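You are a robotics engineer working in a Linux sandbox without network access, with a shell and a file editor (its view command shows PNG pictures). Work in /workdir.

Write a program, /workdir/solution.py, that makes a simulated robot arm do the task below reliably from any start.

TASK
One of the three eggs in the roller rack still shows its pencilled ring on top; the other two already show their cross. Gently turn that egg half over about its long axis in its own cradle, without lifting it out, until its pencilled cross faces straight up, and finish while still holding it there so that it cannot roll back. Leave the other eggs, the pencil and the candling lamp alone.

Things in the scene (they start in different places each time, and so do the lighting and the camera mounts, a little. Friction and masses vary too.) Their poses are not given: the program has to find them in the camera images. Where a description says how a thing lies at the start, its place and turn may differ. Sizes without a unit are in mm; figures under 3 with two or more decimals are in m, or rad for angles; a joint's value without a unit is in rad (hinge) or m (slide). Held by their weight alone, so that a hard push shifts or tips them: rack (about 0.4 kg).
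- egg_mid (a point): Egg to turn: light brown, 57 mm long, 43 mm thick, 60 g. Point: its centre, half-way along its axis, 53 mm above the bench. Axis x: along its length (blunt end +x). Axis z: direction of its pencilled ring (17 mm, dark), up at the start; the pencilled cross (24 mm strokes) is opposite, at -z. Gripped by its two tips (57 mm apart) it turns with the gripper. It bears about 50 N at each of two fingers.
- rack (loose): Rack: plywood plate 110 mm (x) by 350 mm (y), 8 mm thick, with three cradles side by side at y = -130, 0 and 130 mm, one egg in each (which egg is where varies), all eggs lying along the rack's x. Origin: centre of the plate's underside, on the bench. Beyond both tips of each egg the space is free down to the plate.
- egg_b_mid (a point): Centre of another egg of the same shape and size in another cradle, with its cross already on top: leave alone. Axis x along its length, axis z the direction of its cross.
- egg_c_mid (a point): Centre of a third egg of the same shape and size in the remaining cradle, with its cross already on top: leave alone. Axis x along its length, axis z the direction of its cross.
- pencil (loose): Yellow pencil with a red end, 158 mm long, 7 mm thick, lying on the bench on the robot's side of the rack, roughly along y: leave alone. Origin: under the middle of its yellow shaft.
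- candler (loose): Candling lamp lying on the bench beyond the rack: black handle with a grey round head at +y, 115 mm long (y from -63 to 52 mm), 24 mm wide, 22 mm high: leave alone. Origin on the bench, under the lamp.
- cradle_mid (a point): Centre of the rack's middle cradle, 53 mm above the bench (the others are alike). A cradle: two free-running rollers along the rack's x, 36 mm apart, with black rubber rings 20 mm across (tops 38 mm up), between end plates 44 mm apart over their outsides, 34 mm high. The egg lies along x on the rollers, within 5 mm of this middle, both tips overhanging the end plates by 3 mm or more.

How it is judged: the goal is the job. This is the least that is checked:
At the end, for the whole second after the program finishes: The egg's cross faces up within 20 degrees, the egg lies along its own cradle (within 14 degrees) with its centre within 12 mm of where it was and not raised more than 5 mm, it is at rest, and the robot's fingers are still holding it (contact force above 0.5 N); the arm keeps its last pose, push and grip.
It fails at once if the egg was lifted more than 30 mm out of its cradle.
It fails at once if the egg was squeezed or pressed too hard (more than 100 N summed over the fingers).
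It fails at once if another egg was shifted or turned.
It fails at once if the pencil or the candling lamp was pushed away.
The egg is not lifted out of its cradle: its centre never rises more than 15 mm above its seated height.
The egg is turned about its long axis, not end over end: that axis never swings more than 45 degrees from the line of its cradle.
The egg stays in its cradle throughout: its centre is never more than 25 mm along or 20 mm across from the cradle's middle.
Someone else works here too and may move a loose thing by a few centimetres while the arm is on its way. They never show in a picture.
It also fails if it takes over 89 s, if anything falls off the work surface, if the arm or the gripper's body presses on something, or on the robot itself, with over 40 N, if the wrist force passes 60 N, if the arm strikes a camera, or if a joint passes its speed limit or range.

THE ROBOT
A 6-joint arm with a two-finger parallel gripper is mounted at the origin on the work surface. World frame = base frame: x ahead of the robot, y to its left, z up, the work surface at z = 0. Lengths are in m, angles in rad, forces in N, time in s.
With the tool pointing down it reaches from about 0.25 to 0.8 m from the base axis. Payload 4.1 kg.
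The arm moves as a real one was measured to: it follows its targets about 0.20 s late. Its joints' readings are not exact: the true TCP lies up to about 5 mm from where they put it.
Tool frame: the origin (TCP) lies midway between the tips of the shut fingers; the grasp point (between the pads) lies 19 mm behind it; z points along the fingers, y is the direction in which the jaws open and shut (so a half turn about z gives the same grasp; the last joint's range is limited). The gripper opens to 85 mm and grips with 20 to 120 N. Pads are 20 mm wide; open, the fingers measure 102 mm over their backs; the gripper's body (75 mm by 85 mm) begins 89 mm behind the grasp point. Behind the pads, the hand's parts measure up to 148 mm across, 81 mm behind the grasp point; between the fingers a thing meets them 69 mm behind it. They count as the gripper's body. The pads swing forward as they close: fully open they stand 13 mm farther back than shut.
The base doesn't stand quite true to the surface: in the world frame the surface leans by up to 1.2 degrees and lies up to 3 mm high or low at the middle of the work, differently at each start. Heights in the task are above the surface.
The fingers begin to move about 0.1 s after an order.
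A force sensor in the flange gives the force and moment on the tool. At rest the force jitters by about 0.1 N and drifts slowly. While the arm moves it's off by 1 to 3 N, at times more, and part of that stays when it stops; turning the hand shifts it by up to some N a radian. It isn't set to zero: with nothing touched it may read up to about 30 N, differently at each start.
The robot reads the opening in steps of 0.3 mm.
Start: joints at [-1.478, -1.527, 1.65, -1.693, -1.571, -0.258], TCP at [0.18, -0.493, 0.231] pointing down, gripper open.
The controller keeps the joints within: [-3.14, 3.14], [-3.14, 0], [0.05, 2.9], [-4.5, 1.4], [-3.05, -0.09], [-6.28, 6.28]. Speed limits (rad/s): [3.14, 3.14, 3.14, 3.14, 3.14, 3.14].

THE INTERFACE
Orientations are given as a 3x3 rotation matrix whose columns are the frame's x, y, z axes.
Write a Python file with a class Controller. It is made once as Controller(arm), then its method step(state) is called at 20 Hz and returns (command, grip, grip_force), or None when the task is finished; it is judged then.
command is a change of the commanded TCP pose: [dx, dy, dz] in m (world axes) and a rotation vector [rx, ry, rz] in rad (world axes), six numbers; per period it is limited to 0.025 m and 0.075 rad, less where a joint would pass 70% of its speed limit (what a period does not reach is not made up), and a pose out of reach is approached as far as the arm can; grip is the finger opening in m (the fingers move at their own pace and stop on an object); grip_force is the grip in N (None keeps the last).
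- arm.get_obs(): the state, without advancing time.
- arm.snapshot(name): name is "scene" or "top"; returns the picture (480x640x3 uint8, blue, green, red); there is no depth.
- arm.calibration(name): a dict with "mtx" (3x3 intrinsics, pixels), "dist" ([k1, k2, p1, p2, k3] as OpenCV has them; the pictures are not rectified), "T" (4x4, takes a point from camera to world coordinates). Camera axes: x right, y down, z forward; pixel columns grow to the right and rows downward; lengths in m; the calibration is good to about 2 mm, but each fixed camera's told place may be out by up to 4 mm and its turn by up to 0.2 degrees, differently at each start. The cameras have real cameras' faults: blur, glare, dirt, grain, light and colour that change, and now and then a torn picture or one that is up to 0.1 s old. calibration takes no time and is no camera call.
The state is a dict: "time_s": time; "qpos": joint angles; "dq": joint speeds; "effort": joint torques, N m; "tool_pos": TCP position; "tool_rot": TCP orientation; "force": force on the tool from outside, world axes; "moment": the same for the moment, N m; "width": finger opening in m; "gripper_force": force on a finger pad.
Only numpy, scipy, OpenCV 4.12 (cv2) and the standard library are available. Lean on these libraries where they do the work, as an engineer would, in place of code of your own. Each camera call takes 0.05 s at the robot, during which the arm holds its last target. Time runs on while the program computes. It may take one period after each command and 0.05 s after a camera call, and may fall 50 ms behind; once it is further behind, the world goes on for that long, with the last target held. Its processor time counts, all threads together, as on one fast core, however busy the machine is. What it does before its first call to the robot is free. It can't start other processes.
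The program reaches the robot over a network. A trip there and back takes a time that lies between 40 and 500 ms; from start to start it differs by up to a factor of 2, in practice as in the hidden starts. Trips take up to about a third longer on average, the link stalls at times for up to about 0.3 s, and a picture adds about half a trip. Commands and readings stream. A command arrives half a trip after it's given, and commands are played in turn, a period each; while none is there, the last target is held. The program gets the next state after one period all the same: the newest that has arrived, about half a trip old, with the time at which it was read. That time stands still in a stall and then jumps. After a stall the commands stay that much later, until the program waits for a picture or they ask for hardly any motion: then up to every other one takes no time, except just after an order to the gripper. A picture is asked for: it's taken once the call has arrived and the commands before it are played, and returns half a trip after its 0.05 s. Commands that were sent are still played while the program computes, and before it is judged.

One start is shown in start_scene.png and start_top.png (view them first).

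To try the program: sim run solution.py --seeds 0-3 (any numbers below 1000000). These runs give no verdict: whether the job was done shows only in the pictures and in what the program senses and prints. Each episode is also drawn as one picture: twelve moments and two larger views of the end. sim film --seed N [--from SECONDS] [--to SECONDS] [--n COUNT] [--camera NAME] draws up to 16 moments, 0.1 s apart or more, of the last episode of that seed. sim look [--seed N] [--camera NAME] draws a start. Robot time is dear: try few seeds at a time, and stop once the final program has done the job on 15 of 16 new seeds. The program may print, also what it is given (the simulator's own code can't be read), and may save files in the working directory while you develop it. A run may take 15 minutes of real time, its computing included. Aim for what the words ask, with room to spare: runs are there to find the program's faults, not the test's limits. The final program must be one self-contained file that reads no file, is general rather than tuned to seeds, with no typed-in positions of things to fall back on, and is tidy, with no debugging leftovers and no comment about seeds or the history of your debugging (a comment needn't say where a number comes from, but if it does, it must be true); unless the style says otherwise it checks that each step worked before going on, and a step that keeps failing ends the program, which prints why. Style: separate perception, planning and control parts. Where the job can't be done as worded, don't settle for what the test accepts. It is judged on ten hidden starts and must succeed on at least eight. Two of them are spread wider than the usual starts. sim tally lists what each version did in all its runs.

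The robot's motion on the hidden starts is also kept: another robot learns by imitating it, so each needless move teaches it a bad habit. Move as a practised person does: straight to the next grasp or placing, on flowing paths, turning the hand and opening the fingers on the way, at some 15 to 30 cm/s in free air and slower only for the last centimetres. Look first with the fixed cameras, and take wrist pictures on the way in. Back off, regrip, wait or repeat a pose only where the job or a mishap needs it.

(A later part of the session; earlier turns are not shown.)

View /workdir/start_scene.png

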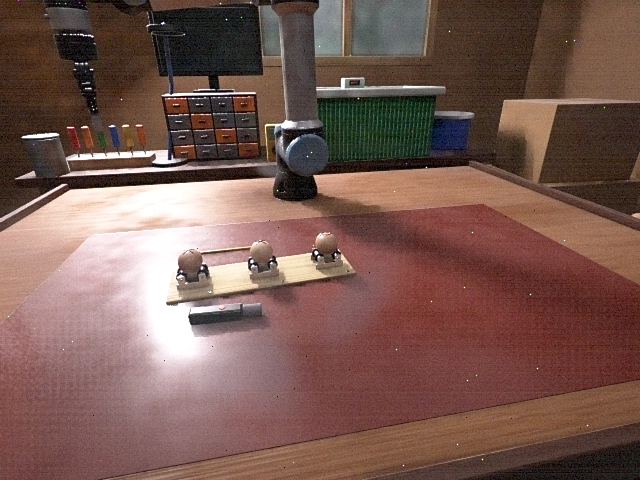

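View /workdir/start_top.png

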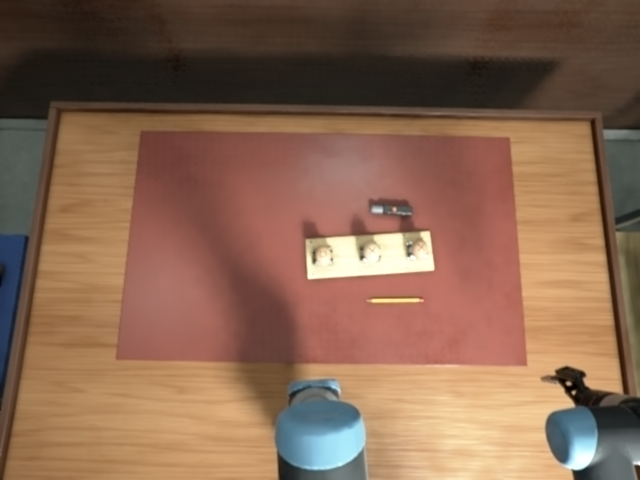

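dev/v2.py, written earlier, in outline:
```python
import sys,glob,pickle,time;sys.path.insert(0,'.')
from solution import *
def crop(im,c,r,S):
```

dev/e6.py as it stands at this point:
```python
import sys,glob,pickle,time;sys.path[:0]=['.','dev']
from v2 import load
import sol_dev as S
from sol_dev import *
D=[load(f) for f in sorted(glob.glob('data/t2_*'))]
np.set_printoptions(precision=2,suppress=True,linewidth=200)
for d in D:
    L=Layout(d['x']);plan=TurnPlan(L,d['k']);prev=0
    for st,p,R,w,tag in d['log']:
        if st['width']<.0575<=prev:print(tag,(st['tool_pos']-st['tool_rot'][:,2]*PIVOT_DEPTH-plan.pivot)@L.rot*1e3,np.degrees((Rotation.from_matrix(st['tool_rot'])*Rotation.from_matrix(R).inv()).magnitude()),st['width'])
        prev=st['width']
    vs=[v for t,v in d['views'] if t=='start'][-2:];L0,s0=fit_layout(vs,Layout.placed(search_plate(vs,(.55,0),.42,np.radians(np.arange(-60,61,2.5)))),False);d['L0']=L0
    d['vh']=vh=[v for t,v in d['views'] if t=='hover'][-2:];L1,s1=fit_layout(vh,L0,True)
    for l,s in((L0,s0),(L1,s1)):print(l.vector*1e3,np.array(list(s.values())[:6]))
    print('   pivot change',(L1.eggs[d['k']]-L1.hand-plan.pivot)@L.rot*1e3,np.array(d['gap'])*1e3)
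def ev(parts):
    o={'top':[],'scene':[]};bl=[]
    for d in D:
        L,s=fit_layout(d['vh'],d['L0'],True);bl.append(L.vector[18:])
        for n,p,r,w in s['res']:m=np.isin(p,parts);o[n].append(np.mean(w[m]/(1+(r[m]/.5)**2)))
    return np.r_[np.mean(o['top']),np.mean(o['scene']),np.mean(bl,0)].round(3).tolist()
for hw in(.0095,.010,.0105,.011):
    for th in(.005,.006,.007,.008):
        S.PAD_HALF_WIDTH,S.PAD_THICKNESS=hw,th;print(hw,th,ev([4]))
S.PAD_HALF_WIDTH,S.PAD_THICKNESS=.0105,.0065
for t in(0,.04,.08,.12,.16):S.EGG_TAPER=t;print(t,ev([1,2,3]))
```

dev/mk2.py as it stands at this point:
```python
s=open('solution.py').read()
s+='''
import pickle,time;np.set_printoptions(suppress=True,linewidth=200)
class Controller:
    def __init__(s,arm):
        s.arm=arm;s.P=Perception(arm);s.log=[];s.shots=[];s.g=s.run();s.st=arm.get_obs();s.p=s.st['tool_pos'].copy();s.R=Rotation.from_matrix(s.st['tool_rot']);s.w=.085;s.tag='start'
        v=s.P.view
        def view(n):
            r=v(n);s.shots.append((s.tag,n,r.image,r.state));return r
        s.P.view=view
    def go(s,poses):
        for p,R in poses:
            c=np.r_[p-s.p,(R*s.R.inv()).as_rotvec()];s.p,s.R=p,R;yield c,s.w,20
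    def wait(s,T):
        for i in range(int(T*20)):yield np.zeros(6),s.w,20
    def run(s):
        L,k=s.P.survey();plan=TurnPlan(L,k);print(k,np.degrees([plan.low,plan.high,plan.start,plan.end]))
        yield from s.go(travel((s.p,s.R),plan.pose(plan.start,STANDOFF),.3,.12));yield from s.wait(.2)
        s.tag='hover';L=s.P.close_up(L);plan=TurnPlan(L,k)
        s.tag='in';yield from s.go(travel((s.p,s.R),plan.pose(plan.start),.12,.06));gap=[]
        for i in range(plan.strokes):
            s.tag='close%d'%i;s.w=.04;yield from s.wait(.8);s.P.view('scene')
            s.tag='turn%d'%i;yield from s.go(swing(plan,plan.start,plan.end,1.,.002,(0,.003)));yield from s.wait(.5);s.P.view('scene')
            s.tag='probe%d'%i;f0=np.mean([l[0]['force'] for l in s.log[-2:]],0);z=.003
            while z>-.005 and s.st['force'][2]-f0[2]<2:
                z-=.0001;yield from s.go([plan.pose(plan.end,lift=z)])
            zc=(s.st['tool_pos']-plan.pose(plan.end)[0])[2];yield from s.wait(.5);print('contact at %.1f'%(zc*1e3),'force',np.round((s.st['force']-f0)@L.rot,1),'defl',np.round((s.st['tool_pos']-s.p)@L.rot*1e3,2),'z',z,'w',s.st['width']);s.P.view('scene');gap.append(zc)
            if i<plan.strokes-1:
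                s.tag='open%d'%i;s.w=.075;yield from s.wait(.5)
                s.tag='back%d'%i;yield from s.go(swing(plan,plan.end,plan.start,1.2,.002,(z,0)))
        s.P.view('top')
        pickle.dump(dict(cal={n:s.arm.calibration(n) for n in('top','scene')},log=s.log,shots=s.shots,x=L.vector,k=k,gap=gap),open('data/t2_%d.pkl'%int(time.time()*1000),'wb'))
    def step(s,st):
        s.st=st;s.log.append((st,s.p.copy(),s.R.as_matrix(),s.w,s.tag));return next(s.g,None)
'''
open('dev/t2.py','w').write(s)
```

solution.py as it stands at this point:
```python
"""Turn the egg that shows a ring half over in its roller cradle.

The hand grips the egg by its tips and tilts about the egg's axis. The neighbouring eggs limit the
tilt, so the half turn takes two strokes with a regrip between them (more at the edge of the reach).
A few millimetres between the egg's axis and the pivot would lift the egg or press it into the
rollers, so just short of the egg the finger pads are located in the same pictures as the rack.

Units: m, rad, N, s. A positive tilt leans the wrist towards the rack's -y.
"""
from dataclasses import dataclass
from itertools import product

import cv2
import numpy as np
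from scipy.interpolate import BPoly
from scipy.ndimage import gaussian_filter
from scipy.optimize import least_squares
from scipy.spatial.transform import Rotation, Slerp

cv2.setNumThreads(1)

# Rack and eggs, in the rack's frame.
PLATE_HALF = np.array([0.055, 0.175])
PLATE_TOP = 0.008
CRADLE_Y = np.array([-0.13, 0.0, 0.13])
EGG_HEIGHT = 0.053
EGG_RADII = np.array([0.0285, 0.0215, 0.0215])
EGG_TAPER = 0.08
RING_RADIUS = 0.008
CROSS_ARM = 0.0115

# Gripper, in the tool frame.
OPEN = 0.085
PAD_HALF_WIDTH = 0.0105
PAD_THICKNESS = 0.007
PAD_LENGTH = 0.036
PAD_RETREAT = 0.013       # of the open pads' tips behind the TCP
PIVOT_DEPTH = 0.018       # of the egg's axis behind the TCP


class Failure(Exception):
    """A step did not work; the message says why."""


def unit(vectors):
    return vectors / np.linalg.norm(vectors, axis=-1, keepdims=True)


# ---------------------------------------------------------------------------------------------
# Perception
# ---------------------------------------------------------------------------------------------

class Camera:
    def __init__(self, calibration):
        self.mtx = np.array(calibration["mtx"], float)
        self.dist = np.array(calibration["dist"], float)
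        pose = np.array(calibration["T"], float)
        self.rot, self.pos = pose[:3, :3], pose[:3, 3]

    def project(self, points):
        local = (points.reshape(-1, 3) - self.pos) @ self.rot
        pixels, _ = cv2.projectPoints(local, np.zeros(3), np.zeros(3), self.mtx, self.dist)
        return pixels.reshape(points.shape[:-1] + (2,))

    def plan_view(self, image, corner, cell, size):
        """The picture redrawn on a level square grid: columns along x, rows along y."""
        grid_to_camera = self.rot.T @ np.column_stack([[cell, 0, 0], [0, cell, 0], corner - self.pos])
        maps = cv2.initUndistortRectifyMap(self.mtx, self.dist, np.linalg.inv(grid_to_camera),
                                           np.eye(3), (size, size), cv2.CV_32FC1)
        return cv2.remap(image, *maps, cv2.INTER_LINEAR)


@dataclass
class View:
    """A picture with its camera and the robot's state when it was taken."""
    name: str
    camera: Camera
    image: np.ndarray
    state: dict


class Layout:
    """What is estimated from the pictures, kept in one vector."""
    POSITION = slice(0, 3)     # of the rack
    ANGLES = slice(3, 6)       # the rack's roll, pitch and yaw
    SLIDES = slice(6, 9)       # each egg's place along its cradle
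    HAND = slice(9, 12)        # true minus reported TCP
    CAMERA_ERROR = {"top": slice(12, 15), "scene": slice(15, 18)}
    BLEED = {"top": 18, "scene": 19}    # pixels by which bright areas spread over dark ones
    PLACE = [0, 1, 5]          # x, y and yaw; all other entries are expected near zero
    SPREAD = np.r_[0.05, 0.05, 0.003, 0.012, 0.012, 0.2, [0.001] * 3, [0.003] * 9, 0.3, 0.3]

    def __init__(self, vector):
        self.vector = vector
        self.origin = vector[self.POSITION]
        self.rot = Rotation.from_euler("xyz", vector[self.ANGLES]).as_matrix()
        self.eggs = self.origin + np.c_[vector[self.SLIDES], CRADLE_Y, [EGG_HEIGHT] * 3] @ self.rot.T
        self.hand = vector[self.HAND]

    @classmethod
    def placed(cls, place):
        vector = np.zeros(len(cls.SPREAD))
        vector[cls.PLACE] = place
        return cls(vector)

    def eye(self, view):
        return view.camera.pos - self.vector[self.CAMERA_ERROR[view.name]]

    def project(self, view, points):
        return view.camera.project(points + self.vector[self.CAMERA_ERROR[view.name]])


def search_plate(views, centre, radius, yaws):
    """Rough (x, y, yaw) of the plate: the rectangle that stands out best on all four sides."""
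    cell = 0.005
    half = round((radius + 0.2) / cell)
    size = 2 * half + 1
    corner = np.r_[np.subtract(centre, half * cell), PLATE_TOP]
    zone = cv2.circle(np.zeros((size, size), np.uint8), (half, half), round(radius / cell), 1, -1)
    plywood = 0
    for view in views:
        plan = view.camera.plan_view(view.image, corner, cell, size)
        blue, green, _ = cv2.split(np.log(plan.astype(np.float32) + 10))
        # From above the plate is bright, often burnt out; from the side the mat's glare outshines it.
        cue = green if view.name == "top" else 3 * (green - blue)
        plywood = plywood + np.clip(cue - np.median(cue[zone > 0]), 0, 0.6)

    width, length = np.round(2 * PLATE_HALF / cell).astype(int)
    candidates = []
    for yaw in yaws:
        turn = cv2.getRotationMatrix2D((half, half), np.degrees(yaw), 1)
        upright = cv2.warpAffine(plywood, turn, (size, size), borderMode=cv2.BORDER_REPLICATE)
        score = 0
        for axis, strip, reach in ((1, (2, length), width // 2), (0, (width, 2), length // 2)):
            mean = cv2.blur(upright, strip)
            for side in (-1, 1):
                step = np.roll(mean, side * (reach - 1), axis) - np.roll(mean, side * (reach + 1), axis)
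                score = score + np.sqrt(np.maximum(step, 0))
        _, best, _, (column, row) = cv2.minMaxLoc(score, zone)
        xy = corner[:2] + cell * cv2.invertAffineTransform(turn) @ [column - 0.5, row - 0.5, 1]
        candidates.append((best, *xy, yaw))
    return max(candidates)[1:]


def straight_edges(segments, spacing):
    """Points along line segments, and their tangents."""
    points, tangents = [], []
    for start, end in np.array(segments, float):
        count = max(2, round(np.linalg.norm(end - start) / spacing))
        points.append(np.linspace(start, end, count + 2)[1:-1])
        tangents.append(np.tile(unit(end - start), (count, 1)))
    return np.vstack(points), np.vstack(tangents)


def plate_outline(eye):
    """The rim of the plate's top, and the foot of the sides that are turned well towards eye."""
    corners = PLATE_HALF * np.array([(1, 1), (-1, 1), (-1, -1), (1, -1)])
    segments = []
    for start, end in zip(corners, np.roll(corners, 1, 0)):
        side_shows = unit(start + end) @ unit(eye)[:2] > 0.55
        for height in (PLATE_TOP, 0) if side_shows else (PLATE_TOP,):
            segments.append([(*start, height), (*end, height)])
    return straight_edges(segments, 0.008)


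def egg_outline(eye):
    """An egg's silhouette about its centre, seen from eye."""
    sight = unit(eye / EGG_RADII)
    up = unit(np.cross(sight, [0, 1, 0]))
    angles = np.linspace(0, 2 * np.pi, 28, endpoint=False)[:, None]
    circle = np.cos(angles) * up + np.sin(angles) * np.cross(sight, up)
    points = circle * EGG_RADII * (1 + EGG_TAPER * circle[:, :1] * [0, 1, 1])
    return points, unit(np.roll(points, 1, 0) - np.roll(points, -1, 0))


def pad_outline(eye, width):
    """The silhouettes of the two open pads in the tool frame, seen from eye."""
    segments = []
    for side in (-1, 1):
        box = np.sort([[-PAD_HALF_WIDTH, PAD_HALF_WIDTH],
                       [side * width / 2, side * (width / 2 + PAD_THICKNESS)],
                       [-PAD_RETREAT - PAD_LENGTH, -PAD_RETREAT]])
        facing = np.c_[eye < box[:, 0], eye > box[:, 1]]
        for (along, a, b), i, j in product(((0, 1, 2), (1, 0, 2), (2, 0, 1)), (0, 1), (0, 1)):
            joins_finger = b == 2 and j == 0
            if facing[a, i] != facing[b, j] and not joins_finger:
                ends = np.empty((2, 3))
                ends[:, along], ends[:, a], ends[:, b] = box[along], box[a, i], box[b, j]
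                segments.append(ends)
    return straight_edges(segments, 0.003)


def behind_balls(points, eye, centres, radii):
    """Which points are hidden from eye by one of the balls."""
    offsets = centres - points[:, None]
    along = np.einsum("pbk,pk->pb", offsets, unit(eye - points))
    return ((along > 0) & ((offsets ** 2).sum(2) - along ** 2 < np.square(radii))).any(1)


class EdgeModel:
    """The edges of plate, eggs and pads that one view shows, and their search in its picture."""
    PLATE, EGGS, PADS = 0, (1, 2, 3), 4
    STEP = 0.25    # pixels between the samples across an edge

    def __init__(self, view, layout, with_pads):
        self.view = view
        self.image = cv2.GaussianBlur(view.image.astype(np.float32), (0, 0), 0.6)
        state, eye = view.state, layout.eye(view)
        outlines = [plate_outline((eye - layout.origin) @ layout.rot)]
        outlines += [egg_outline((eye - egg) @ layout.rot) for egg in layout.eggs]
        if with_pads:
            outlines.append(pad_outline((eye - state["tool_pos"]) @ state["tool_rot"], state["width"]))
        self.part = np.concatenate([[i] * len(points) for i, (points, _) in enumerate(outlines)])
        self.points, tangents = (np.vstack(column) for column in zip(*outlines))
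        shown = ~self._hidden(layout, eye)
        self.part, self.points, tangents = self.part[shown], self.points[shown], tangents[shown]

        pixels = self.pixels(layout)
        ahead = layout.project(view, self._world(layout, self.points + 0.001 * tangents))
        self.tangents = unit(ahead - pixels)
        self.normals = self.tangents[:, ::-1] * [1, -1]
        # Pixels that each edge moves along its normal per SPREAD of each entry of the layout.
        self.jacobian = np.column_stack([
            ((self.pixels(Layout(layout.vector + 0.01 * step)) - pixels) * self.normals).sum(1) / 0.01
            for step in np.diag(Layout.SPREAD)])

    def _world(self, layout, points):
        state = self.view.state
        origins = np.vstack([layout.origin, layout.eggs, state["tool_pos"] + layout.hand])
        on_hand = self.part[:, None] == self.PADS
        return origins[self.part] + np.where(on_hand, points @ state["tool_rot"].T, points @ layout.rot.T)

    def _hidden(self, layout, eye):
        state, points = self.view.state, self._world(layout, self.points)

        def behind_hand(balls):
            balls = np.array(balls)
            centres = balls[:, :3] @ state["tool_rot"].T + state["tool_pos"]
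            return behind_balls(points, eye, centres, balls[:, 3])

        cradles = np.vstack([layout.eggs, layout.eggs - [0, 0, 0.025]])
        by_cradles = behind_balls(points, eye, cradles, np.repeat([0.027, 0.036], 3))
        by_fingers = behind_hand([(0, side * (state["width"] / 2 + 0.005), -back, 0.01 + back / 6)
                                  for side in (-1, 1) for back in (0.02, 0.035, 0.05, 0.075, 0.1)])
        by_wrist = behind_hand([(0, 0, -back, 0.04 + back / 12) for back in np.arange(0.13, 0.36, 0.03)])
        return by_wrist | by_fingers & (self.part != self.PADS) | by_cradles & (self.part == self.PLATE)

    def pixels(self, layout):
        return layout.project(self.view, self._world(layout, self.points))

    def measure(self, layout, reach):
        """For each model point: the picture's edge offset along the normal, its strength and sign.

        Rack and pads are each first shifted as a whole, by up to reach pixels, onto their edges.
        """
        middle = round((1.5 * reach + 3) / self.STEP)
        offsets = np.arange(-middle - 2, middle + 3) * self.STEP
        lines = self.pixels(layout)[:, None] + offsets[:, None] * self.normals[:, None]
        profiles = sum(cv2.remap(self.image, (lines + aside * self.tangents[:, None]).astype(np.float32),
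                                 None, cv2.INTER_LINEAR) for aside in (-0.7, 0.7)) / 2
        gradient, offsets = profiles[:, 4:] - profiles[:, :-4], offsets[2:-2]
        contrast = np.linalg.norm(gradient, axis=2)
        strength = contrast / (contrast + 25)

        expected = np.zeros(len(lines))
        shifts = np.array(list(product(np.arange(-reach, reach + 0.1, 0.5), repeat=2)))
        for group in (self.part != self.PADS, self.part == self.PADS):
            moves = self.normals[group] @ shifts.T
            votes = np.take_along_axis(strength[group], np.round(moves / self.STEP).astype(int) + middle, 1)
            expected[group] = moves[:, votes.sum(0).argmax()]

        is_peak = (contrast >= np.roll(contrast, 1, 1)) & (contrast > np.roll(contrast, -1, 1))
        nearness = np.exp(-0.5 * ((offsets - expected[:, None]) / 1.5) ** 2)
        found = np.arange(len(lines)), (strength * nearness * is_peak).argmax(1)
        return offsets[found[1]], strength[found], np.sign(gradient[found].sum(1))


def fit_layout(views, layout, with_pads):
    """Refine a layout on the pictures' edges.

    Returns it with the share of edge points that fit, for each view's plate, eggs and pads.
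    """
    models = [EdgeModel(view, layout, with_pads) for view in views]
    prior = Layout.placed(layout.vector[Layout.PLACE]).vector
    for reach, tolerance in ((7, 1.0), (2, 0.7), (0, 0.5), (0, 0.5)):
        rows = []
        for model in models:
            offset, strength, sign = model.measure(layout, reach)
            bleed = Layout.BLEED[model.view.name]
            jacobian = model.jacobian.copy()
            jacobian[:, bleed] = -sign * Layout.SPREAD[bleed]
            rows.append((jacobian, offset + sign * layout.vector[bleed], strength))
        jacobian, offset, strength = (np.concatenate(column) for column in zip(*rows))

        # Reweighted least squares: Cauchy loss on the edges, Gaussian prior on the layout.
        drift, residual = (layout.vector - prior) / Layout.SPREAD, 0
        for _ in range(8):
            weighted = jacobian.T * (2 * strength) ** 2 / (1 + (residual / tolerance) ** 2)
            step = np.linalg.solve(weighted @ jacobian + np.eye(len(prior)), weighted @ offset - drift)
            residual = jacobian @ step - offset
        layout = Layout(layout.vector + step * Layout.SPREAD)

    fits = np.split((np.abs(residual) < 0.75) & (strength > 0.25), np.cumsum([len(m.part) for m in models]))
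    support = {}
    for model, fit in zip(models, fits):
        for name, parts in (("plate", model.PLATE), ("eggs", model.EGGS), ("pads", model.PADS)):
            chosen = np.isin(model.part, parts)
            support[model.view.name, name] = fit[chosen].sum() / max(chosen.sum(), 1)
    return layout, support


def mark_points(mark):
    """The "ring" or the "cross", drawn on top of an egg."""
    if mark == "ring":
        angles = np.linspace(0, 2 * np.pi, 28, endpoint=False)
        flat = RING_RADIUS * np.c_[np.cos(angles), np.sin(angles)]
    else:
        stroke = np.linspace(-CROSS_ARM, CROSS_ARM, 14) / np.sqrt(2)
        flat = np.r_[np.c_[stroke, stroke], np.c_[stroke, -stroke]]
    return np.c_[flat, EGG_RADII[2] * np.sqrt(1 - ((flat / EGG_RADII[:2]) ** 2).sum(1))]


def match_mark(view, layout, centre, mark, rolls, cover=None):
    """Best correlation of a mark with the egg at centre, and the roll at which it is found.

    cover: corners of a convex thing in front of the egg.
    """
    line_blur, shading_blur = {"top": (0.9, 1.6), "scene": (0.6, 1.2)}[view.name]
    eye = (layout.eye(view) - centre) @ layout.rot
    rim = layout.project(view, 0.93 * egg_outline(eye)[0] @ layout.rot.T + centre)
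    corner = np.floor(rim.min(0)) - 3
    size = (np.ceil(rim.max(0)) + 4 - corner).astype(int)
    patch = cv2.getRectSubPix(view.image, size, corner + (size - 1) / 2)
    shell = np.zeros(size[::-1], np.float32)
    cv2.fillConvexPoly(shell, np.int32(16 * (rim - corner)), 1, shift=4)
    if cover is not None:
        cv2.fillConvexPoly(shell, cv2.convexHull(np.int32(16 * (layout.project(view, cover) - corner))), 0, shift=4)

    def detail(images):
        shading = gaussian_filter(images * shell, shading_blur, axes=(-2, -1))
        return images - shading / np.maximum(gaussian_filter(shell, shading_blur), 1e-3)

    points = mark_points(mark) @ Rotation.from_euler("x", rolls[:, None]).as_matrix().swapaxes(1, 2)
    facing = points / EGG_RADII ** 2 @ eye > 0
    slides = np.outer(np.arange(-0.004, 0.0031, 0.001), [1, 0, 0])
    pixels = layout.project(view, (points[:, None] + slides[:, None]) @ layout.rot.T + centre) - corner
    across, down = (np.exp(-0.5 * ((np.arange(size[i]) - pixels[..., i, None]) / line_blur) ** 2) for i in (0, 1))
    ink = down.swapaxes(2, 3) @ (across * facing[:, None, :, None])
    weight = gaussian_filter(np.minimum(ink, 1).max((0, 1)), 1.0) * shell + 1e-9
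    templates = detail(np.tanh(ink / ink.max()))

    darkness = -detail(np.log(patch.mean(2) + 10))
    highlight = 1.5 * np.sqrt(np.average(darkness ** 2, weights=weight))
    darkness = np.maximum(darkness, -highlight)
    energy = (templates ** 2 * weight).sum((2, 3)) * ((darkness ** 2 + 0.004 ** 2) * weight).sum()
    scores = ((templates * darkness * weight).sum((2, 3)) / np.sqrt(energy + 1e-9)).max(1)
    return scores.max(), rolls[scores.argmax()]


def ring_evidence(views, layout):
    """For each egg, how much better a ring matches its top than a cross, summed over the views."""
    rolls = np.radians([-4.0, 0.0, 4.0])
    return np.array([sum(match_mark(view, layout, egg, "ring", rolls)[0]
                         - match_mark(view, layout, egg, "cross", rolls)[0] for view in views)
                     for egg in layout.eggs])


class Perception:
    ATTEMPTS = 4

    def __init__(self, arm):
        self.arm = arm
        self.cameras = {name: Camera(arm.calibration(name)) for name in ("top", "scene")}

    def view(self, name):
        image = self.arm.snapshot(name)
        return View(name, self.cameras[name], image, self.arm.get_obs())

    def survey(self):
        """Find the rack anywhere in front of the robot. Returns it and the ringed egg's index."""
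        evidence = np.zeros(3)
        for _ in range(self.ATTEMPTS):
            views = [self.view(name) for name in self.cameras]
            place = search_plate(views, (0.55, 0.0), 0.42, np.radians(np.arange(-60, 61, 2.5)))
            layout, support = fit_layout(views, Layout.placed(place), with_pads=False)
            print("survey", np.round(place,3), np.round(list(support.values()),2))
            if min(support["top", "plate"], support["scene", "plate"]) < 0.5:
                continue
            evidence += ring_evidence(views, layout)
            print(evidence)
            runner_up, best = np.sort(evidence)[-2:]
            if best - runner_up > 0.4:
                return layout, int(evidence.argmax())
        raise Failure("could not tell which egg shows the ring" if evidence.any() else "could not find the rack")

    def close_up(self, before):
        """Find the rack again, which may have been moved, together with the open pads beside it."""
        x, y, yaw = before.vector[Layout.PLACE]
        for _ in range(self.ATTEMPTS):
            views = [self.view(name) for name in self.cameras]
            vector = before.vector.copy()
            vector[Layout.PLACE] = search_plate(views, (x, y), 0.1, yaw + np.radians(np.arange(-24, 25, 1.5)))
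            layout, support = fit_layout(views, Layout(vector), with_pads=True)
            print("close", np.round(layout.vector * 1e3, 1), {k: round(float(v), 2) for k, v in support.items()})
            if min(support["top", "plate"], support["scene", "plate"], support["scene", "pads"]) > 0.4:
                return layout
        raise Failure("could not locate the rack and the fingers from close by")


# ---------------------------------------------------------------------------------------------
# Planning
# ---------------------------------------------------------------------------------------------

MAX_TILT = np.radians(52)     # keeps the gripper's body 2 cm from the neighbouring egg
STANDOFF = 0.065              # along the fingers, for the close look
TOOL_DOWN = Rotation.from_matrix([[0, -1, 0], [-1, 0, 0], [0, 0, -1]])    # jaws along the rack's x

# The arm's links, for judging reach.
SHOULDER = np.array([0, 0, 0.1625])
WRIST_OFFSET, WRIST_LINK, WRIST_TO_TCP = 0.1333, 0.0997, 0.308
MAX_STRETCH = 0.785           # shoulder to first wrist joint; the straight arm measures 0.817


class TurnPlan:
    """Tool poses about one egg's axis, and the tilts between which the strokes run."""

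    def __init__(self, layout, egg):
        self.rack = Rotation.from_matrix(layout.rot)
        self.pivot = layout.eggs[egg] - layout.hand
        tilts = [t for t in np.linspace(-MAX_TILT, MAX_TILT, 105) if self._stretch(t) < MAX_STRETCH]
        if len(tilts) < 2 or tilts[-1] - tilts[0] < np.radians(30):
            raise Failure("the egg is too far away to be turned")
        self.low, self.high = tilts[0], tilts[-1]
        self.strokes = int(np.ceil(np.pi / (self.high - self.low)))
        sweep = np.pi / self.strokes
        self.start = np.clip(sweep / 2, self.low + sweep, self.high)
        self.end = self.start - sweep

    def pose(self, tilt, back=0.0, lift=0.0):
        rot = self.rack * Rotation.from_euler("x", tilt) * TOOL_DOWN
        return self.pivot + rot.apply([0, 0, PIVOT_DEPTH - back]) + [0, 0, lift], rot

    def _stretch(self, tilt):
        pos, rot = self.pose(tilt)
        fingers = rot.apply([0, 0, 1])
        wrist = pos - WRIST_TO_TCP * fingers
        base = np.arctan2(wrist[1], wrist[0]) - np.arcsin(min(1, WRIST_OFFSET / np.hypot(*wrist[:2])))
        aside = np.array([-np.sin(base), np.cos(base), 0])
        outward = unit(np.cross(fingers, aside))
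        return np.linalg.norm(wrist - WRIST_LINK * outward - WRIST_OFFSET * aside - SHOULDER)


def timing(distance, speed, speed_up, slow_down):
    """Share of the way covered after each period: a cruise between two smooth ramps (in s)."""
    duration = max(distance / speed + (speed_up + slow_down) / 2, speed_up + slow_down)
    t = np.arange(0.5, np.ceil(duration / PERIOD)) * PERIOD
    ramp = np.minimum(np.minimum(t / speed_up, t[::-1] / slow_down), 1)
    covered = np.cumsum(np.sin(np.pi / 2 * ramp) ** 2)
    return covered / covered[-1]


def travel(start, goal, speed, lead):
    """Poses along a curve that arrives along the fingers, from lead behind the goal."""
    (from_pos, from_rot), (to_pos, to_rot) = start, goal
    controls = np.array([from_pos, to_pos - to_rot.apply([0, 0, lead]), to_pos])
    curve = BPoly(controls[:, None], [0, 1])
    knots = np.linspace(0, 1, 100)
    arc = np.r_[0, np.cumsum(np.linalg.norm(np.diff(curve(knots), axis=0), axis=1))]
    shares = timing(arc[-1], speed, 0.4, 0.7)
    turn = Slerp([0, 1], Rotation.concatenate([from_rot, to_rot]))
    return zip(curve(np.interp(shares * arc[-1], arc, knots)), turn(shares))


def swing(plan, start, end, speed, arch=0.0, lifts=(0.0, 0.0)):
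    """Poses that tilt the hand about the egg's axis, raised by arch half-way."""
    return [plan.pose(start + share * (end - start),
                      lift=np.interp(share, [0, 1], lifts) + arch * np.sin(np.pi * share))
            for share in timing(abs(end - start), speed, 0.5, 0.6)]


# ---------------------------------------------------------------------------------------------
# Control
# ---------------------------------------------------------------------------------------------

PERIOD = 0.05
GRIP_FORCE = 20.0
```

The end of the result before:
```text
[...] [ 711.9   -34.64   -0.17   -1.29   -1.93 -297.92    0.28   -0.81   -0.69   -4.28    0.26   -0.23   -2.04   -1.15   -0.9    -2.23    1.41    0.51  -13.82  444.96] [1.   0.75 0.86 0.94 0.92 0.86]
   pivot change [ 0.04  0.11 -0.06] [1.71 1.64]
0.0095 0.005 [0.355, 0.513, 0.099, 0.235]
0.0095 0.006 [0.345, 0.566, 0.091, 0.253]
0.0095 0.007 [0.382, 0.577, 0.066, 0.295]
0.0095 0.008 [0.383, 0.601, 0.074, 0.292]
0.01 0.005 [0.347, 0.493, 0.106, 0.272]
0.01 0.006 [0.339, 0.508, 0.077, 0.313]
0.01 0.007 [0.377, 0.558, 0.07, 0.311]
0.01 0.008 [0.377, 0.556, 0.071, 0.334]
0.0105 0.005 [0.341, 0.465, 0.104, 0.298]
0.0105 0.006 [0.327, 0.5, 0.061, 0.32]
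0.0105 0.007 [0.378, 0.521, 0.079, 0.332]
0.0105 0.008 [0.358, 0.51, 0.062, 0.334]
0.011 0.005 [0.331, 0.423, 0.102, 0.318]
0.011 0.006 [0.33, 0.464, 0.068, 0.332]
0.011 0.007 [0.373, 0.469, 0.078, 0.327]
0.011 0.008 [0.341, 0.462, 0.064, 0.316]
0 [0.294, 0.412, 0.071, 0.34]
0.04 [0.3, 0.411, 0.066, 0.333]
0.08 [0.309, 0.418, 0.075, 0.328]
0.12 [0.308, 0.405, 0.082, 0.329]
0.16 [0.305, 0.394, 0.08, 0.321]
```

```bash
cd /workdir; sed -i 's/^PAD_HALF_WIDTH = .*/PAD_HALF_WIDTH = 0.0095/; s/^PAD_THICKNESS = .*/PAD_THICKNESS = 0.008/; s/0.003, 0.012, 0.012, 0.2,/0.003, 0.01, 0.006, 0.2,/' solution.py; cat > dev/e7.py <<'E'
import sys,glob,pickle,time;sys.path[:0]=['.','dev']
from v2 import load
from solution import *
np.set_printoptions(precision=1,suppress=True,linewidth=220)
for f in sorted(glob.glob('data/t2_*')):
    d=load(f);L=Layout(d['x']);plan=TurnPlan(L,d['k']);print(f)
    for tg in('turn0','back0'):
        l=[(st['tool_pos']-st['tool_rot'][:,2]*PIVOT_DEPTH-plan.pivot)@L.rot*1e3 for st,p,R,w,tag in d['log'] if tag==tg];print(np.array(l)[::3].T)
    hv=[v for t,v in d['views'] if t=='hover'];p=[l[1] for l in d['log'] if l[4]=='start'][-1]
    print('hover resid',[((v.state['tool_pos']-p)*1e3,v.state['time_s']) for v in hv],[l[0]['time_s'] for l in d['log'] if l[4]=='start'][-1])
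    L2,s=fit_layout(hv,L,True);print('pivot change',(L2.eggs[d['k']]-L2.hand-plan.pivot)@L.rot*1e3)
    for t,v in d['views']:
        if v.name=='scene' and t[:4] in('turn','prob'):
            st=v.state;c=st['tool_pos']-st['tool_rot'][:,2]*PIVOT_DEPTH+L.hand
            side=np.sign((v.camera.pos-c)@st['tool_rot'][:,1])
            box=np.array([(a*(.011+b*.04),side*y,-b) for a in(-1,1) for b in(0,.08) for y in(.026,.037+b*.2)])@st['tool_rot'].T+st['tool_pos']+L.hand
            t0=time.time();o=[match_mark(v,L,c,'cross',np.radians(r),box) for r in(np.arange(-20,21,2.5),np.arange(-60,101,4.))]
            print(t,['%.2f %.0f'%(a,np.degrees(b)) for a,b in o],'%.3f'%(time.time()-t0))
E
python3 dev/e7.py
```

```text
data/t2_1799224988168.pkl
[[ 0.2  0.2  0.2  0.1  0.1 -0.1 -0.4 -0.5 -0.6 -0.6 -0.5 -0.4 -0.4 -0.3 -0.3 -0.3 -0.1 -0.1]
 [-0.2 -0.2 -0.2 -0.2 -0.2 -0.   0.3  0.3  0.4  0.3  0.3  0.  -0.3 -0.5 -0.4 -0.1  0.1  0.1]
 [ 0.3  0.3  0.3  0.2  0.3  0.5  0.9  1.2  1.6  1.8  2.   2.1  2.1  2.1  2.1  2.3  2.6  2.8]]
[[ 0.  -0.  -0.  -0.1 -0.2 -0.4 -0.6 -0.7 -0.9 -1.  -1.2 -1.2 -1.2]
 [ 0.   0.  -0.   0.1  0.1 -0.4 -0.7 -0.6 -0.2  0.2  0.6  0.9  0.8]
 [ 1.2  1.1  1.1  0.9  0.7  0.4  0.2  0.1  0.1 -0.1 -0.3 -0.5 -0.7]]
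hover resid [(array([-0.1, -0.2,  0.2]), 3.4167), (array([-0., -0.,  0.]), 3.7583)] 3.0583
pivot change [-0.3  0.3  0. ]
turn0 ['0.70 -18', '0.68 -20'] 0.069
probe0 ['0.33 -20', '0.22 -20'] 0.069
turn1 ['0.84 12', '0.84 12'] 0.069
probe1 ['0.83 12', '0.82 16'] 0.070
data/t2_1799224988893.pkl
[[ 0.2  0.2  0.2  0.1 -0.  -0.4 -0.7 -0.7 -0.7 -0.8 -0.8 -0.8 -0.7 -0.7 -0.7 -0.5 -0.3 -0.2]
 [-0.2 -0.1 -0.2 -0.2 -0.1  0.2  0.5  0.6  0.2  0.2  0.1 -0.1 -0.4 -0.6 -0.5 -0.2  0.1  0.1]
 [ 0.2  0.2  0.2  0.2  0.3  0.4  0.7  1.5  1.6  1.7  1.8  1.9  1.9  1.8  1.9  2.2  2.6  2.7]]
[[-0.  -0.  -0.  -0.1 -0.3 -0.6 -0.8 -0.9 -1.1 -1.2 -1.3 -1.4 -1.2]
 [-0.  -0.  -0.   0.1 -0.  -0.5 -0.7 -0.5 -0.1  0.3  0.7  0.9  0.8]
 [-0.5 -0.5 -0.5 -0.7 -0.9 -1.  -1.  -0.9 -0.8 -0.9 -0.9 -1.1 -1. ]]
hover resid [(array([-0.1, -0.2,  0.2]), 3.9083), (array([-0., -0.,  0.]), 4.225)] 3.5917
pivot change [-0.6 -1.6 -1.3]
turn0 ['0.16 10', '0.69 92'] 0.067
probe0 ['0.12 10', '0.64 92'] 0.067
turn1 ['0.57 -7', '0.57 -8'] 0.071
probe1 ['0.64 -5', '0.61 -4'] 0.068
data/t2_1799224994767.pkl
[[ 0.2  0.2  0.2  0.1  0.  -0.3 -0.5 -0.6 -0.7 -0.8 -0.9 -0.9 -0.9 -1.  -0.8 -0.5 -0.2 -0.1]
 [-0.1 -0.2 -0.2 -0.2 -0.1  0.2  0.3  0.4  0.5  0.2 -0.1 -0.3 -0.6 -0.6 -0.4 -0.1  0.1  0.1]
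 [ 0.2  0.2  0.2  0.2  0.3  0.7  1.   1.4  1.7  2.   2.1  2.2  2.2  2.2  2.3  2.5  2.8  2.9]]
[[ 0.   0.  -0.  -0.2 -0.6 -1.1 -1.4 -1.4 -1.4 -1.6 -1.7 -1.7 -1.3]
 [-0.   0.   0.   0.1 -0.1 -0.6 -0.8 -0.6 -0.3  0.2  0.6  0.9  0.7]
 [ 1.1  1.1  1.1  0.9  0.8  0.5  0.3  0.2  0.1 -0.2 -0.6 -0.9 -0.9]]
hover resid [(array([ 0. , -0.2,  0.2]), 4.2667), (array([-0., -0.,  0.]), 4.5333)] 3.9917
pivot change [-0.   1.1 -0.4]
turn0 ['0.22 -5', '0.66 96'] 0.041
probe0 ['0.15 -20', '0.73 96'] 0.043
turn1 ['0.53 -5', '0.57 -4'] 0.045
probe1 ['0.42 -2', '0.36 -4'] 0.044
data/t2_1799224994864.pkl
[[ 0.2  0.2  0.2  0.2  0.1 -0.1 -0.3 -0.4 -0.5 -0.6 -0.6 -0.6 -0.6 -0.7 -0.8 -0.6 -0.3 -0.2]
 [-0.2 -0.2 -0.2 -0.2 -0.2 -0.   0.1  0.2  0.2  0.1 -0.1 -0.3 -0.5 -0.7 -0.5 -0.2  0.   0. ]
 [ 0.3  0.3  0.3  0.2  0.3  0.5  0.9  1.1  1.4  1.7  1.9  2.2  2.3  2.4  2.3  2.3  2.5  2.7]]
[[ 0.  -0.   0.  -0.1 -0.3 -0.7 -1.  -1.  -1.  -1.  -1.  -1.2 -1.2]
 [-0.  -0.  -0.1  0.1  0.  -0.3 -0.8 -0.9 -0.6 -0.2  0.1  0.6  0.7]
 [ 0.7  0.7  0.7  0.5  0.5  0.3  0.2  0.2  0.2 -0.1 -0.4 -0.9 -1.1]]
hover resid [(array([-0., -0.,  0.]), 4.5083), (array([-0., -0.,  0.]), 4.875)] 3.9167
pivot change [ 0.1  0.  -0.2]
turn0 ['0.19 -18', '0.53 -52'] 0.079
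probe0 ['0.19 -20', '0.76 -60'] 0.103
turn1 ['0.75 -2', '0.73 0'] 0.097
probe1 ['0.78 -2', '0.72 0'] 0.100
```

```bash
cd /workdir; python3 - <<'E'
s=open('solution.py').read()
s=s.replace("from scipy.optimize import least_squares\n","")
s=s.replace("cv2.setNumThreads(1)\n","cv2.setNumThreads(1)\n\nPERIOD = 0.05\n")
s=s.replace('''    scores = ((templates * darkness * weight).sum((2, 3)) / np.sqrt(energy + 1e-9)).max(1)
''','''    scores = (templates * darkness * weight).sum((2, 3)) / np.sqrt(energy + 1e-9)
    visible = (ink * shell).sum((2, 3)) / (2 * np.pi * line_blur ** 2 * points.shape[1])
    scores = (scores * np.minimum(visible / 0.45, 1)).max(1)
''')
a=s.index('class Perception:');b=s.index('# ---',a)
s=s[:a]+'''class Perception:
    # Share of the edges that must fit. A poor picture is retaken; lasting glare is put up with.
    SUPPORT_NEEDED = (0.65, 0.6, 0.5, 0.4)

    def __init__(self, arm):
        self.arm = arm
        self.cameras = {name: Camera(arm.calibration(name)) for name in ("top", "scene")}

    def view(self, name):
        image = self.arm.snapshot(name)
        return View(name, self.cameras[name], image, self.arm.get_obs())

    def survey(self):
        """Find the rack anywhere in front of the robot. Returns it and the ringed egg's index."""
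        evidence = np.zeros(3)
        for needed in self.SUPPORT_NEEDED:
            views = [self.view(name) for name in self.cameras]
            place = search_plate(views, (0.55, 0.0), 0.42, np.radians(np.arange(-60, 61, 2.5)))
            layout, support = fit_layout(views, Layout.placed(place), with_pads=False)
            if min(support["top", "plate"], support["scene", "plate"]) < needed:
                continue
            evidence += ring_evidence(views, layout)
            runner_up, best = np.sort(evidence)[-2:]
            if best - runner_up > 0.4:
                return layout, int(evidence.argmax())
        raise Failure("could not tell which egg shows the ring" if evidence.any() else "could not find the rack")

    def close_up(self, before):
        """Find the rack again, as it may have been moved, together with the open pads beside it."""
        x, y, yaw = before.vector[Layout.PLACE]
        for needed in self.SUPPORT_NEEDED:
            views = [self.view(name) for name in self.cameras]
            guess = before.vector.copy()
            guess[Layout.PLACE] = search_plate(views, (x, y), 0.1, yaw + np.radians(np.arange(-24, 25, 1.5)))
            layout, support = fit_layout(views, Layout(guess), with_pads=True)
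            if min(support["top", "plate"], support["scene", "plate"], support["scene", "pads"] + 0.1) >= needed:
                return layout
        raise Failure("could not locate the rack and the fingers from close by")

    def cross_roll(self, layout):
        """How far the held egg's cross is rolled from straight up, or None if it can't be seen."""
        for _ in range(2):
            view = self.view("scene")
            tcp, rot = view.state["tool_pos"] + layout.hand, view.state["tool_rot"]
            near = np.sign((view.camera.pos - tcp) @ rot[:, 1])
            finger = np.array([(side * (0.011 + back / 25), near * out, -back)
                               for side in (-1, 1) for back in (0, 0.08) for out in (0.026, 0.037 + back / 5)])
            for rolls in (np.arange(-24, 25, 2.0), np.arange(-40, 101, 4.0)):
                score, roll = match_mark(view, layout, tcp - PIVOT_DEPTH * rot[:, 2], "cross",
                                         np.radians(rolls), cover=finger @ rot.T + tcp)
                if score > 0.5 and np.degrees(roll) < rolls[-1]:
                    return roll
        return None


'''+s[b:]
a=s.index('def swing(')
s=s[:a]+'''def swing(start, end, speed):
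    """(tilt, lift) pairs from start to end, arched because the lagging joints sag below the path."""
    shares = timing(abs(end[0] - start[0]), speed, 0.5, 0.6)
    height = ARCH * min(1, abs(end[0] - start[0]))
    return start + np.outer(shares, np.subtract(end, start)) + np.outer(np.sin(np.pi * shares), [0, height])


# ---------------------------------------------------------------------------------------------
# Control
# ---------------------------------------------------------------------------------------------

GRIP_FORCE = 20.0
SHUT, LOOSE = 0.045, 0.075    # finger orders for gripping and for swinging past the egg
HELD_WIDTHS = (0.0525, 0.059)
TRAVEL_SPEED, ENTRY_SPEED, FEEL_SPEED = 0.29, 0.12, 0.003
TURN_SPEED, RETURN_SPEED = 1.0, 1.2
RELEASE_LIFT, FINAL_LIFT = 0.0005, 0.002    # above the seat, at the end of a stroke
TOUCH_FORCE, PRESS_FORCE, JAM_FORCE = 1.5, 18.0, 40.0
ROLL_GOOD, ROLL_FAIR = np.radians([6, 11])


class Motion:
    """Turns poses into commands. Its generators yield one command per period."""

    def __init__(self, state):
        self.opening = OPEN
        self.start_from(state)

    def start_from(self, state):
        self.state = state
        self.pose = state["tool_pos"].copy(), Rotation.from_matrix(state["tool_rot"])

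    def follow(self, poses):
        for pos, rot in poses:
            command = np.r_[pos - self.pose[0], (rot * self.pose[1].inv()).as_rotvec()]
            self.pose = pos, rot
            yield command, self.opening, GRIP_FORCE

    def hold(self, seconds, until=lambda state: False):
        """Keep the pose. Returns whether the condition was met in time."""
        for _ in range(round(seconds / PERIOD)):
            yield np.zeros(6), self.opening, GRIP_FORCE
            if until(self.state):
                return True
        return False


def holding_egg(state):
    return state["gripper_force"] > GRIP_FORCE / 2 and HELD_WIDTHS[0] < state["width"] < HELD_WIDTHS[1]


class Controller:
    def __init__(self, arm):
        self.perception = Perception(arm)
        self.motion = Motion(arm.get_obs())
        self.layout = self.egg = self.plan = None
        self.tilt = self.lift = 0.0
        self.job = self.turn_egg()

    def step(self, state):
        self.motion.state = state
        try:
            return next(self.job, None)
        except Failure as failure:
            print(f"Stopped: {failure}.")
            return None

    def turn_egg(self):
        self.layout, self.egg = self.perception.survey()
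        self.plan = TurnPlan(self.layout, self.egg)
        start, end, strokes = self.plan.start, self.plan.end, self.plan.strokes
        yield from self.reach_in(start)
        yield from self.grip()
        for _ in range(strokes - 1):
            yield from self.tilt_to(end, RELEASE_LIFT)
            yield from self.regrip(start)
        yield from self.tilt_to(end, FINAL_LIFT)
        roll = yield from self.straighten_cross()
        yield from self.seat()
        if roll is None:
            print("Holding the egg after half a turn, but its cross could not be seen.")
        else:
            print(f"Holding the egg with its cross {abs(np.degrees(roll)):.0f} degrees from straight up.")

    def reach_in(self, tilt):
        """Bring the open fingers round the egg's tips, with a close look just short of it."""
        self.motion.opening = OPEN
        for _ in range(4):
            yield from self.motion.follow(travel(self.motion.pose, self.plan.pose(tilt, STANDOFF), TRAVEL_SPEED))
            yield from self.motion.hold(0.2)
            expected = self.plan.pivot
            self.layout = self.perception.close_up(self.layout)
            self.plan = TurnPlan(self.layout, self.egg)
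            self.motion.start_from(self.perception.arm.get_obs())
            if np.linalg.norm(self.plan.pivot - expected) < 0.014:
                break
        else:
            raise Failure("the rack keeps moving")
        yield from self.motion.follow(travel(self.motion.pose, self.plan.pose(tilt), ENTRY_SPEED, lead=0.9))
        self.tilt, self.lift = tilt, 0.0

    def grip(self):
        """Close on the egg's tips. After a miss, back off and come in again."""
        for attempt in range(3):
            if attempt:
                yield from self.release(OPEN)
                yield from self.reach_in(self.tilt)
            self.motion.opening = SHUT
            if (yield from self.motion.hold(1.5, until=holding_egg)):
                return
        raise Failure("could not grip the egg by its tips")

    def release(self, opening):
        self.motion.opening = opening
        if not (yield from self.motion.hold(2.0, until=lambda state: state["width"] > HELD_WIDTHS[1])):
            raise Failure("the fingers did not open")

    def regrip(self, tilt):
        yield from self.release(LOOSE)
        path = swing((self.tilt, self.lift), (tilt, 0.0), RETURN_SPEED)
        yield from self.motion.follow(self.plan.pose(angle, lift=lift) for angle, lift in path)
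        self.tilt, self.lift = path[-1]
        yield from self.grip()

    def tilt_to(self, tilt, final_lift):
        """Turn the held egg about its axis, giving way upwards if it presses on the rollers."""
        unloaded, give = self.motion.state["force"], 0.0
        for self.tilt, lift in swing((self.tilt, self.lift), (tilt, final_lift), TURN_SPEED):
            load = np.linalg.norm(self.motion.state["force"] - unloaded)
            if load > JAM_FORCE:
                raise Failure("the egg jammed in its cradle")
            if not holding_egg(self.motion.state):
                raise Failure("the egg slipped from the fingers")
            if load > PRESS_FORCE:
                give = min(give + 0.0003, 0.005)
            self.lift = lift + give
            yield from self.motion.follow([self.plan.pose(self.tilt, lift=self.lift)])

    def straighten_cross(self):
        """Look at the cross and turn it the rest of the way. Returns the roll last seen."""
        for _ in range(4):
            yield from self.motion.hold(0.2)
            roll = self.perception.cross_roll(self.layout)
            if roll is None or abs(roll) <= ROLL_GOOD:
                return roll
            low, high = self.plan.low, self.plan.high
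            if not low - ROLL_GOOD <= self.tilt - roll <= high + ROLL_GOOD:
                if abs(roll) <= ROLL_FAIR:
                    return roll
                yield from self.seat()
                yield from self.regrip(np.clip(self.plan.end + roll, low, high))
            yield from self.tilt_to(np.clip(self.tilt - roll, low, high), FINAL_LIFT)
        raise Failure("the cross does not come to the top")

    def seat(self):
        """Lower the held egg until the rollers are felt."""
        pushes = []
        lowest = self.lift - 0.01
        while len(pushes) < 5 or np.mean(pushes[-2:]) - np.mean(pushes[:4]) < TOUCH_FORCE:
            if self.lift < lowest:
                raise Failure("the egg did not meet the rollers")
            self.lift -= FEEL_SPEED * PERIOD
            yield from self.motion.follow([self.plan.pose(self.tilt, lift=self.lift)])
            pushes.append(self.motion.state["force"][2])
        # The commands have run ahead of the readings: ease back to where the touch was felt.
        felt = self.motion.state["tool_pos"][2] - self.plan.pose(self.tilt)[0][2]
        lifts = np.linspace(self.lift, felt, 4)[1:]
        yield from self.motion.follow(self.plan.pose(self.tilt, lift=lift) for lift in lifts)
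        self.lift = felt
        yield from self.motion.hold(0.3)
        if not holding_egg(self.motion.state):
            raise Failure("the egg slipped from the fingers")
'''
s=s.replace('''def travel(start, goal, speed, lead):
    """Poses along a curve that arrives along the fingers, from lead behind the goal."""
    (from_pos, from_rot), (to_pos, to_rot) = start, goal
    controls = np.array([from_pos, to_pos - to_rot.apply([0, 0, lead]), to_pos])
''','''def travel(start, goal, speed, lead=0.2):
    """Poses on a curve that arrives along the fingers; the larger lead, the earlier it lines up."""
    (from_pos, from_rot), (to_pos, to_rot) = start, goal
    run_in = to_rot.apply([0, 0, lead * np.linalg.norm(to_pos - from_pos)])
    controls = np.array([from_pos, to_pos - run_in, to_pos])
''')
s=s.replace("STANDOFF = 0.065              # along the fingers, for the close look\n","STANDOFF = 0.065              # along the fingers, for the close look\nARCH = 0.002                  # extra height half-way through a stroke\n")
open('solution.py','w').write(s)
E
cat > dev/mk3.py <<'E'
s=open('solution.py').read()
s+='''
import pickle,time
np.set_printoptions(precision=2,suppress=True,linewidth=200)
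_fit=fit_layout
def fit_layout(v,l,with_pads):
    L,s=_fit(v,l,with_pads);print('fit t=%.1f'%v[-1].state['time_s'],L.vector[:6]*1e3,'hand',L.hand*1e3,np.array(list(s.values())));return L,s
_ev=ring_evidence
def ring_evidence(v,l):
    e=_ev(v,l);print('ring',e);return e
_mm=match_mark
def match_mark(*a,**k):
    r=_mm(*a,**k)
    if k:print('cross %.2f %.0f'%(r[0],np.degrees(r[1])))
    return r
_C=Controller
class Controller(_C):
    def __init__(s,arm):
        super().__init__(arm);s.log=[];s.shots=[];v=s.perception.view;s.arm=arm
        def view(n):
            r=v(n);s.shots.append((s.tag(),n,r.image,r.state));return r
        s.perception.view=view
    def tag(s):
        import sys
        f=sys._getframe();o=[]
        while f:o.append(f.f_code.co_name);f=f.f_back
        return 'start' if 'survey' in o else 'hover' if 'close_up' in o else 'end'
    def step(s,st):
        r=super().step(st);g=s.job;o=[]
        while g is not None and hasattr(g,'gi_code'):o.append(g.gi_code.co_name);g=g.gi_yieldfrom
        s.log.append((st,s.motion.pose[0].copy(),s.motion.pose[1].as_matrix(),s.motion.opening,'/'.join(o[1:])))
        if r is None:
            s.perception.view('scene');s.perception.view('top');e=s.arm.get_obs()
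            if s.plan:
                print('egg',s.egg,'tilts',np.degrees([s.plan.start,s.plan.end,s.tilt]),'lift %.1f'%(s.lift*1e3),'defl',(e['tool_pos']-s.motion.pose[0])@s.layout.rot*1e3,'t %.1f'%st['time_s'])
            fn='data/t3_%d_%d.pkl'%(time.time(),s.shots[0][2].sum()%9973);print(fn)
            pickle.dump(dict(cal={n:s.arm.calibration(n) for n in('top','scene')},log=s.log,shots=s.shots,x=s.layout and s.layout.vector,k=s.egg,lift=s.lift),open(fn,'wb'))
        return r
'''
open('dev/t3.py','w').write(s)
E
python3 dev/mk3.py; sim run dev/t3.py --seeds 5-10
```

```text
seed 5: ran (17.93 s, 0.31 s of it while the program computed)
  peaks (forces smoothed over 0.04 s; joint_speed as a share of its limit): {'wrist_N': 6.73, 'joint_speed': 0.37}
  printed:
    fit t=0.6 [ 681.42  146.08   -1.28   17.4    -4.93 -152.27] hand [0. 0. 0.] [1.   0.46 0.   0.91 0.8  0.  ]
    ring [ 1.25 -1.1  -1.21]
    fit t=4.7 [ 683.01  145.53   -0.42   17.37   -6.72 -152.68] hand [-3.41  0.79 -1.37] [1.   0.56 0.71 0.83 0.86 0.95]
    cross 0.77 2
    Holding the egg with its cross 2 degrees from straight up.
    egg 0 tilts [ 45. -45. -45.] lift -1.0 defl [0.06 0.09 0.1 ] t 15.9
    data/t3_1799225223_2742.pkl
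seed 6: ran (16.22 s, 0.34 s of it while the program computed)
  peaks (forces smoothed over 0.04 s; joint_speed as a share of its limit): {'wrist_N': 15.01, 'joint_speed': 0.35}
  printed:
    fit t=0.5 [ 645.89 -114.87   -0.44    1.11    5.87  -85.76] hand [0. 0. 0.] [1.   0.62 0.   0.82 0.89 0.  ]
    ring [ 1.51 -1.59 -1.52]
    fit t=4.0 [ 646.26 -115.48   -0.64    1.63    3.93  -86.69] hand [-2.34  0.89  1.28] [1.   0.6  0.59 0.82 0.92 0.98]
    cross 0.79 2
    Holding the egg with its cross 2 degrees from straight up.
    egg 0 tilts [ 45. -45. -45.] lift 1.5 defl [-0.02 -0.09  0.09] t 14.2
    data/t3_1799225222_1865.pkl
seed 7: ran (19.09 s, 0.46 s of it while the program computed)
  peaks (forces smoothed over 0.04 s; joint_speed as a share of its limit): {'wrist_N': 6.1, 'joint_speed': 0.37}
  printed:
    fit t=0.4 [ 596.94   75.04    1.55   15.07   -6.29 -193.03] hand [0. 0. 0.] [1.   0.73 0.   0.85 0.77 0.  ]
    ring [-1.47 -1.73  1.47]
    fit t=4.8 [ 598.41   75.09    1.62   18.83   -3.56 -200.14] hand [-2.52  0.02 -1.58] [0.7  0.63 0.9  0.84 0.71 0.53]
    fit t=5.4 [ 598.32   75.06    1.79   18.86   -3.34 -199.61] hand [-2.74 -0.1  -1.57] [0.71 0.61 0.9  0.84 0.71 0.42]
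    fit t=5.9 [ 598.54   75.03    1.85   17.86   -3.79 -198.4 ] hand [-2.73 -0.01 -1.65] [0.71 0.59 0.92 0.84 0.73 0.39]
    fit t=6.4 [ 598.38   75.07    1.62   18.95   -3.65 -200.15] hand [-2.66  0.05 -1.4 ] [0.71 0.65 0.88 0.83 0.7  0.52]
    cross 0.81 -4
    Holding the egg with its cross 4 degrees from straight up.
    egg 2 tilts [ 45. -45. -45.] lift -0.2 defl [0.01 0.11 0.05] t 17.2
    data/t3_1799225227_4556.pkl
seed 8: ran (17.39 s, 0.29 s of it while the program computed)
  peaks (forces smoothed over 0.04 s; joint_speed as a share of its limit): {'wrist_N': 19.72, 'joint_speed': 0.36}
  printed:
    fit t=0.6 [511.14 115.36  -2.37  -3.     4.62 199.13] hand [0. 0. 0.] [1.   0.45 0.   0.9  0.74 0.  ]
    ring [ 1.53 -1.44 -1.18]
    fit t=4.4 [512.21 114.9   -1.84  -1.68   5.13 196.71] hand [-2.14  0.59  0.69] [1.   0.61 0.68 0.95 0.73 0.76]
    cross 0.48 6
    cross 0.45 8
    cross 0.54 6
    Holding the egg with its cross 6 degrees from straight up.
    egg 0 tilts [ 45. -45. -45.] lift 0.4 defl [-0.   -0.07  0.08] t 15.4
    data/t3_1799225224_6444.pkl
seed 9: ran (35.78 s, 0.82 s of it while the program computed)
  peaks (forces smoothed over 0.04 s; joint_speed as a share of its limit): {'wrist_N': 7.31, 'joint_speed': 0.17}
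  printed:
    fit t=0.6 [607.7   64.88  -1.24  -0.31   2.4  193.43] hand [0. 0. 0.] [1.   0.39 0.   0.91 0.81 0.  ]
    ring [-0.84  0.94 -0.79]
    fit t=4.8 [615.94  62.09   0.95  -1.86   0.58 194.46] hand [-13.99   4.68  -4.77] [1.   0.34 0.32 0.93 0.88 0.89]
    fit t=6.9 [621.96  65.65  -1.3   -3.49   0.31 195.46] hand [-24.4   -2.21  -0.72] [0.98 0.32 0.14 0.9  0.82 0.71]
    fit t=9.0 [626.12  66.86  -1.61  -4.39  -0.74 196.42] hand [-31.4   -5.11   0.43] [0.97 0.45 0.2  0.89 0.85 0.57]
    fit t=14.2 [624.47  91.88  -2.22  -6.11  -0.45 192.05] hand [-37.34  -6.17   0.5 ] [0.98 0.45 0.05 0.83 0.58 0.47]
    fit t=15.0 [624.22  91.8   -2.21  -5.77  -0.76 192.41] hand [-37.19  -6.15   0.84] [0.98 0.45 0.02 0.83 0.59 0.55]
    fit t=17.1 [629.27  93.83  -1.86  -6.44  -3.07 193.99] hand [-44.81 -10.84   0.3 ] [0.99 0.46 0.05 0.77 0.67 0.61]
    fit t=19.2 [629.44  91.93   0.06  -4.5   -7.11 193.38] hand [-42.38  -7.88  -1.56] [0.94 0.39 0.   0.73 0.6  0.45]
    fit t=19.9 [633.03  91.88   0.25  -4.73  -8.02 193.31] hand [-48.27  -8.17  -2.71] [0.96 0.34 0.   0.76 0.57 0.52]
    fit t=25.1 [605.9   89.63  -2.55  -4.34   2.45 192.1 ] hand [-5.31 -0.47  2.76] [0.98 0.42 0.18 0.86 0.9  0.45]
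    fit t=25.9 [603.23  89.66  -1.92  -3.33   3.13 190.88] hand [-0.57 -0.35 -0.  ] [0.95 0.42 0.   0.89 0.86 0.36]
    fit t=26.7 [605.86  89.83  -3.27  -4.32   2.95 192.05] hand [-4.29 -0.61  2.49] [0.97 0.41 0.48 0.89 0.81 0.52]
    fit t=28.8 [614.88  83.84   3.15  -4.93  -0.79 192.26] hand [-17.1    6.45  -7.31] [1.   0.38 0.23 0.82 0.64 0.77]
    fit t=30.9 [616.43  84.41   3.78  -5.59   1.93 191.78] hand [-22.08   7.6  -10.03] [0.99 0.43 0.05 0.86 0.47 0.66]
    Stopped: could not grip the egg by its tips.
    egg 1 tilts [ 45. -45.  45.] lift 0.0 defl [-0.01 -0.    0.02] t 33.6
    data/t3_1799225337_6432.pkl
seed 10: ran (18.45 s, 0.16 s of it while the program computed)
  peaks (forces smoothed over 0.04 s; joint_speed as a share of its limit): {'wrist_N': 12.22, 'joint_speed': 0.37}
  printed:
    fit t=0.5 [ 563.92   -9.02    0.05    6.2     0.39 -251.86] hand [0. 0. 0.] [1.   0.6  0.   0.95 0.82 0.  ]
    ring [ 1.32 -1.51 -1.45]
    fit t=3.8 [ 565.37   -9.8    -0.02    5.52   -0.57 -251.84] hand [-2.74  1.74  0.51] [1.   0.63 0.62 0.88 0.79 0.85]
    cross 0.53 8
    cross 0.64 0
    Holding the egg with its cross 0 degrees from straight up.
    egg 0 tilts [ 45. -45. -52.] lift -0.2 defl [ 0.   -0.09  0.05] t 16.4
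    data/t3_1799225284_3076.pkl
seed 5 drawn, picture: /workdir/pics/film_13_5.png
seed 6 drawn, picture: /workdir/pics/film_13_6.png
seed 7 drawn, picture: /workdir/pics/film_13_7.png
seed 8 drawn, picture: /workdir/pics/film_13_8.png
seed 9 drawn, picture: /workdir/pics/film_13_9.png
seed 10 drawn, picture: /workdir/pics/film_13_10.png
6 run
```

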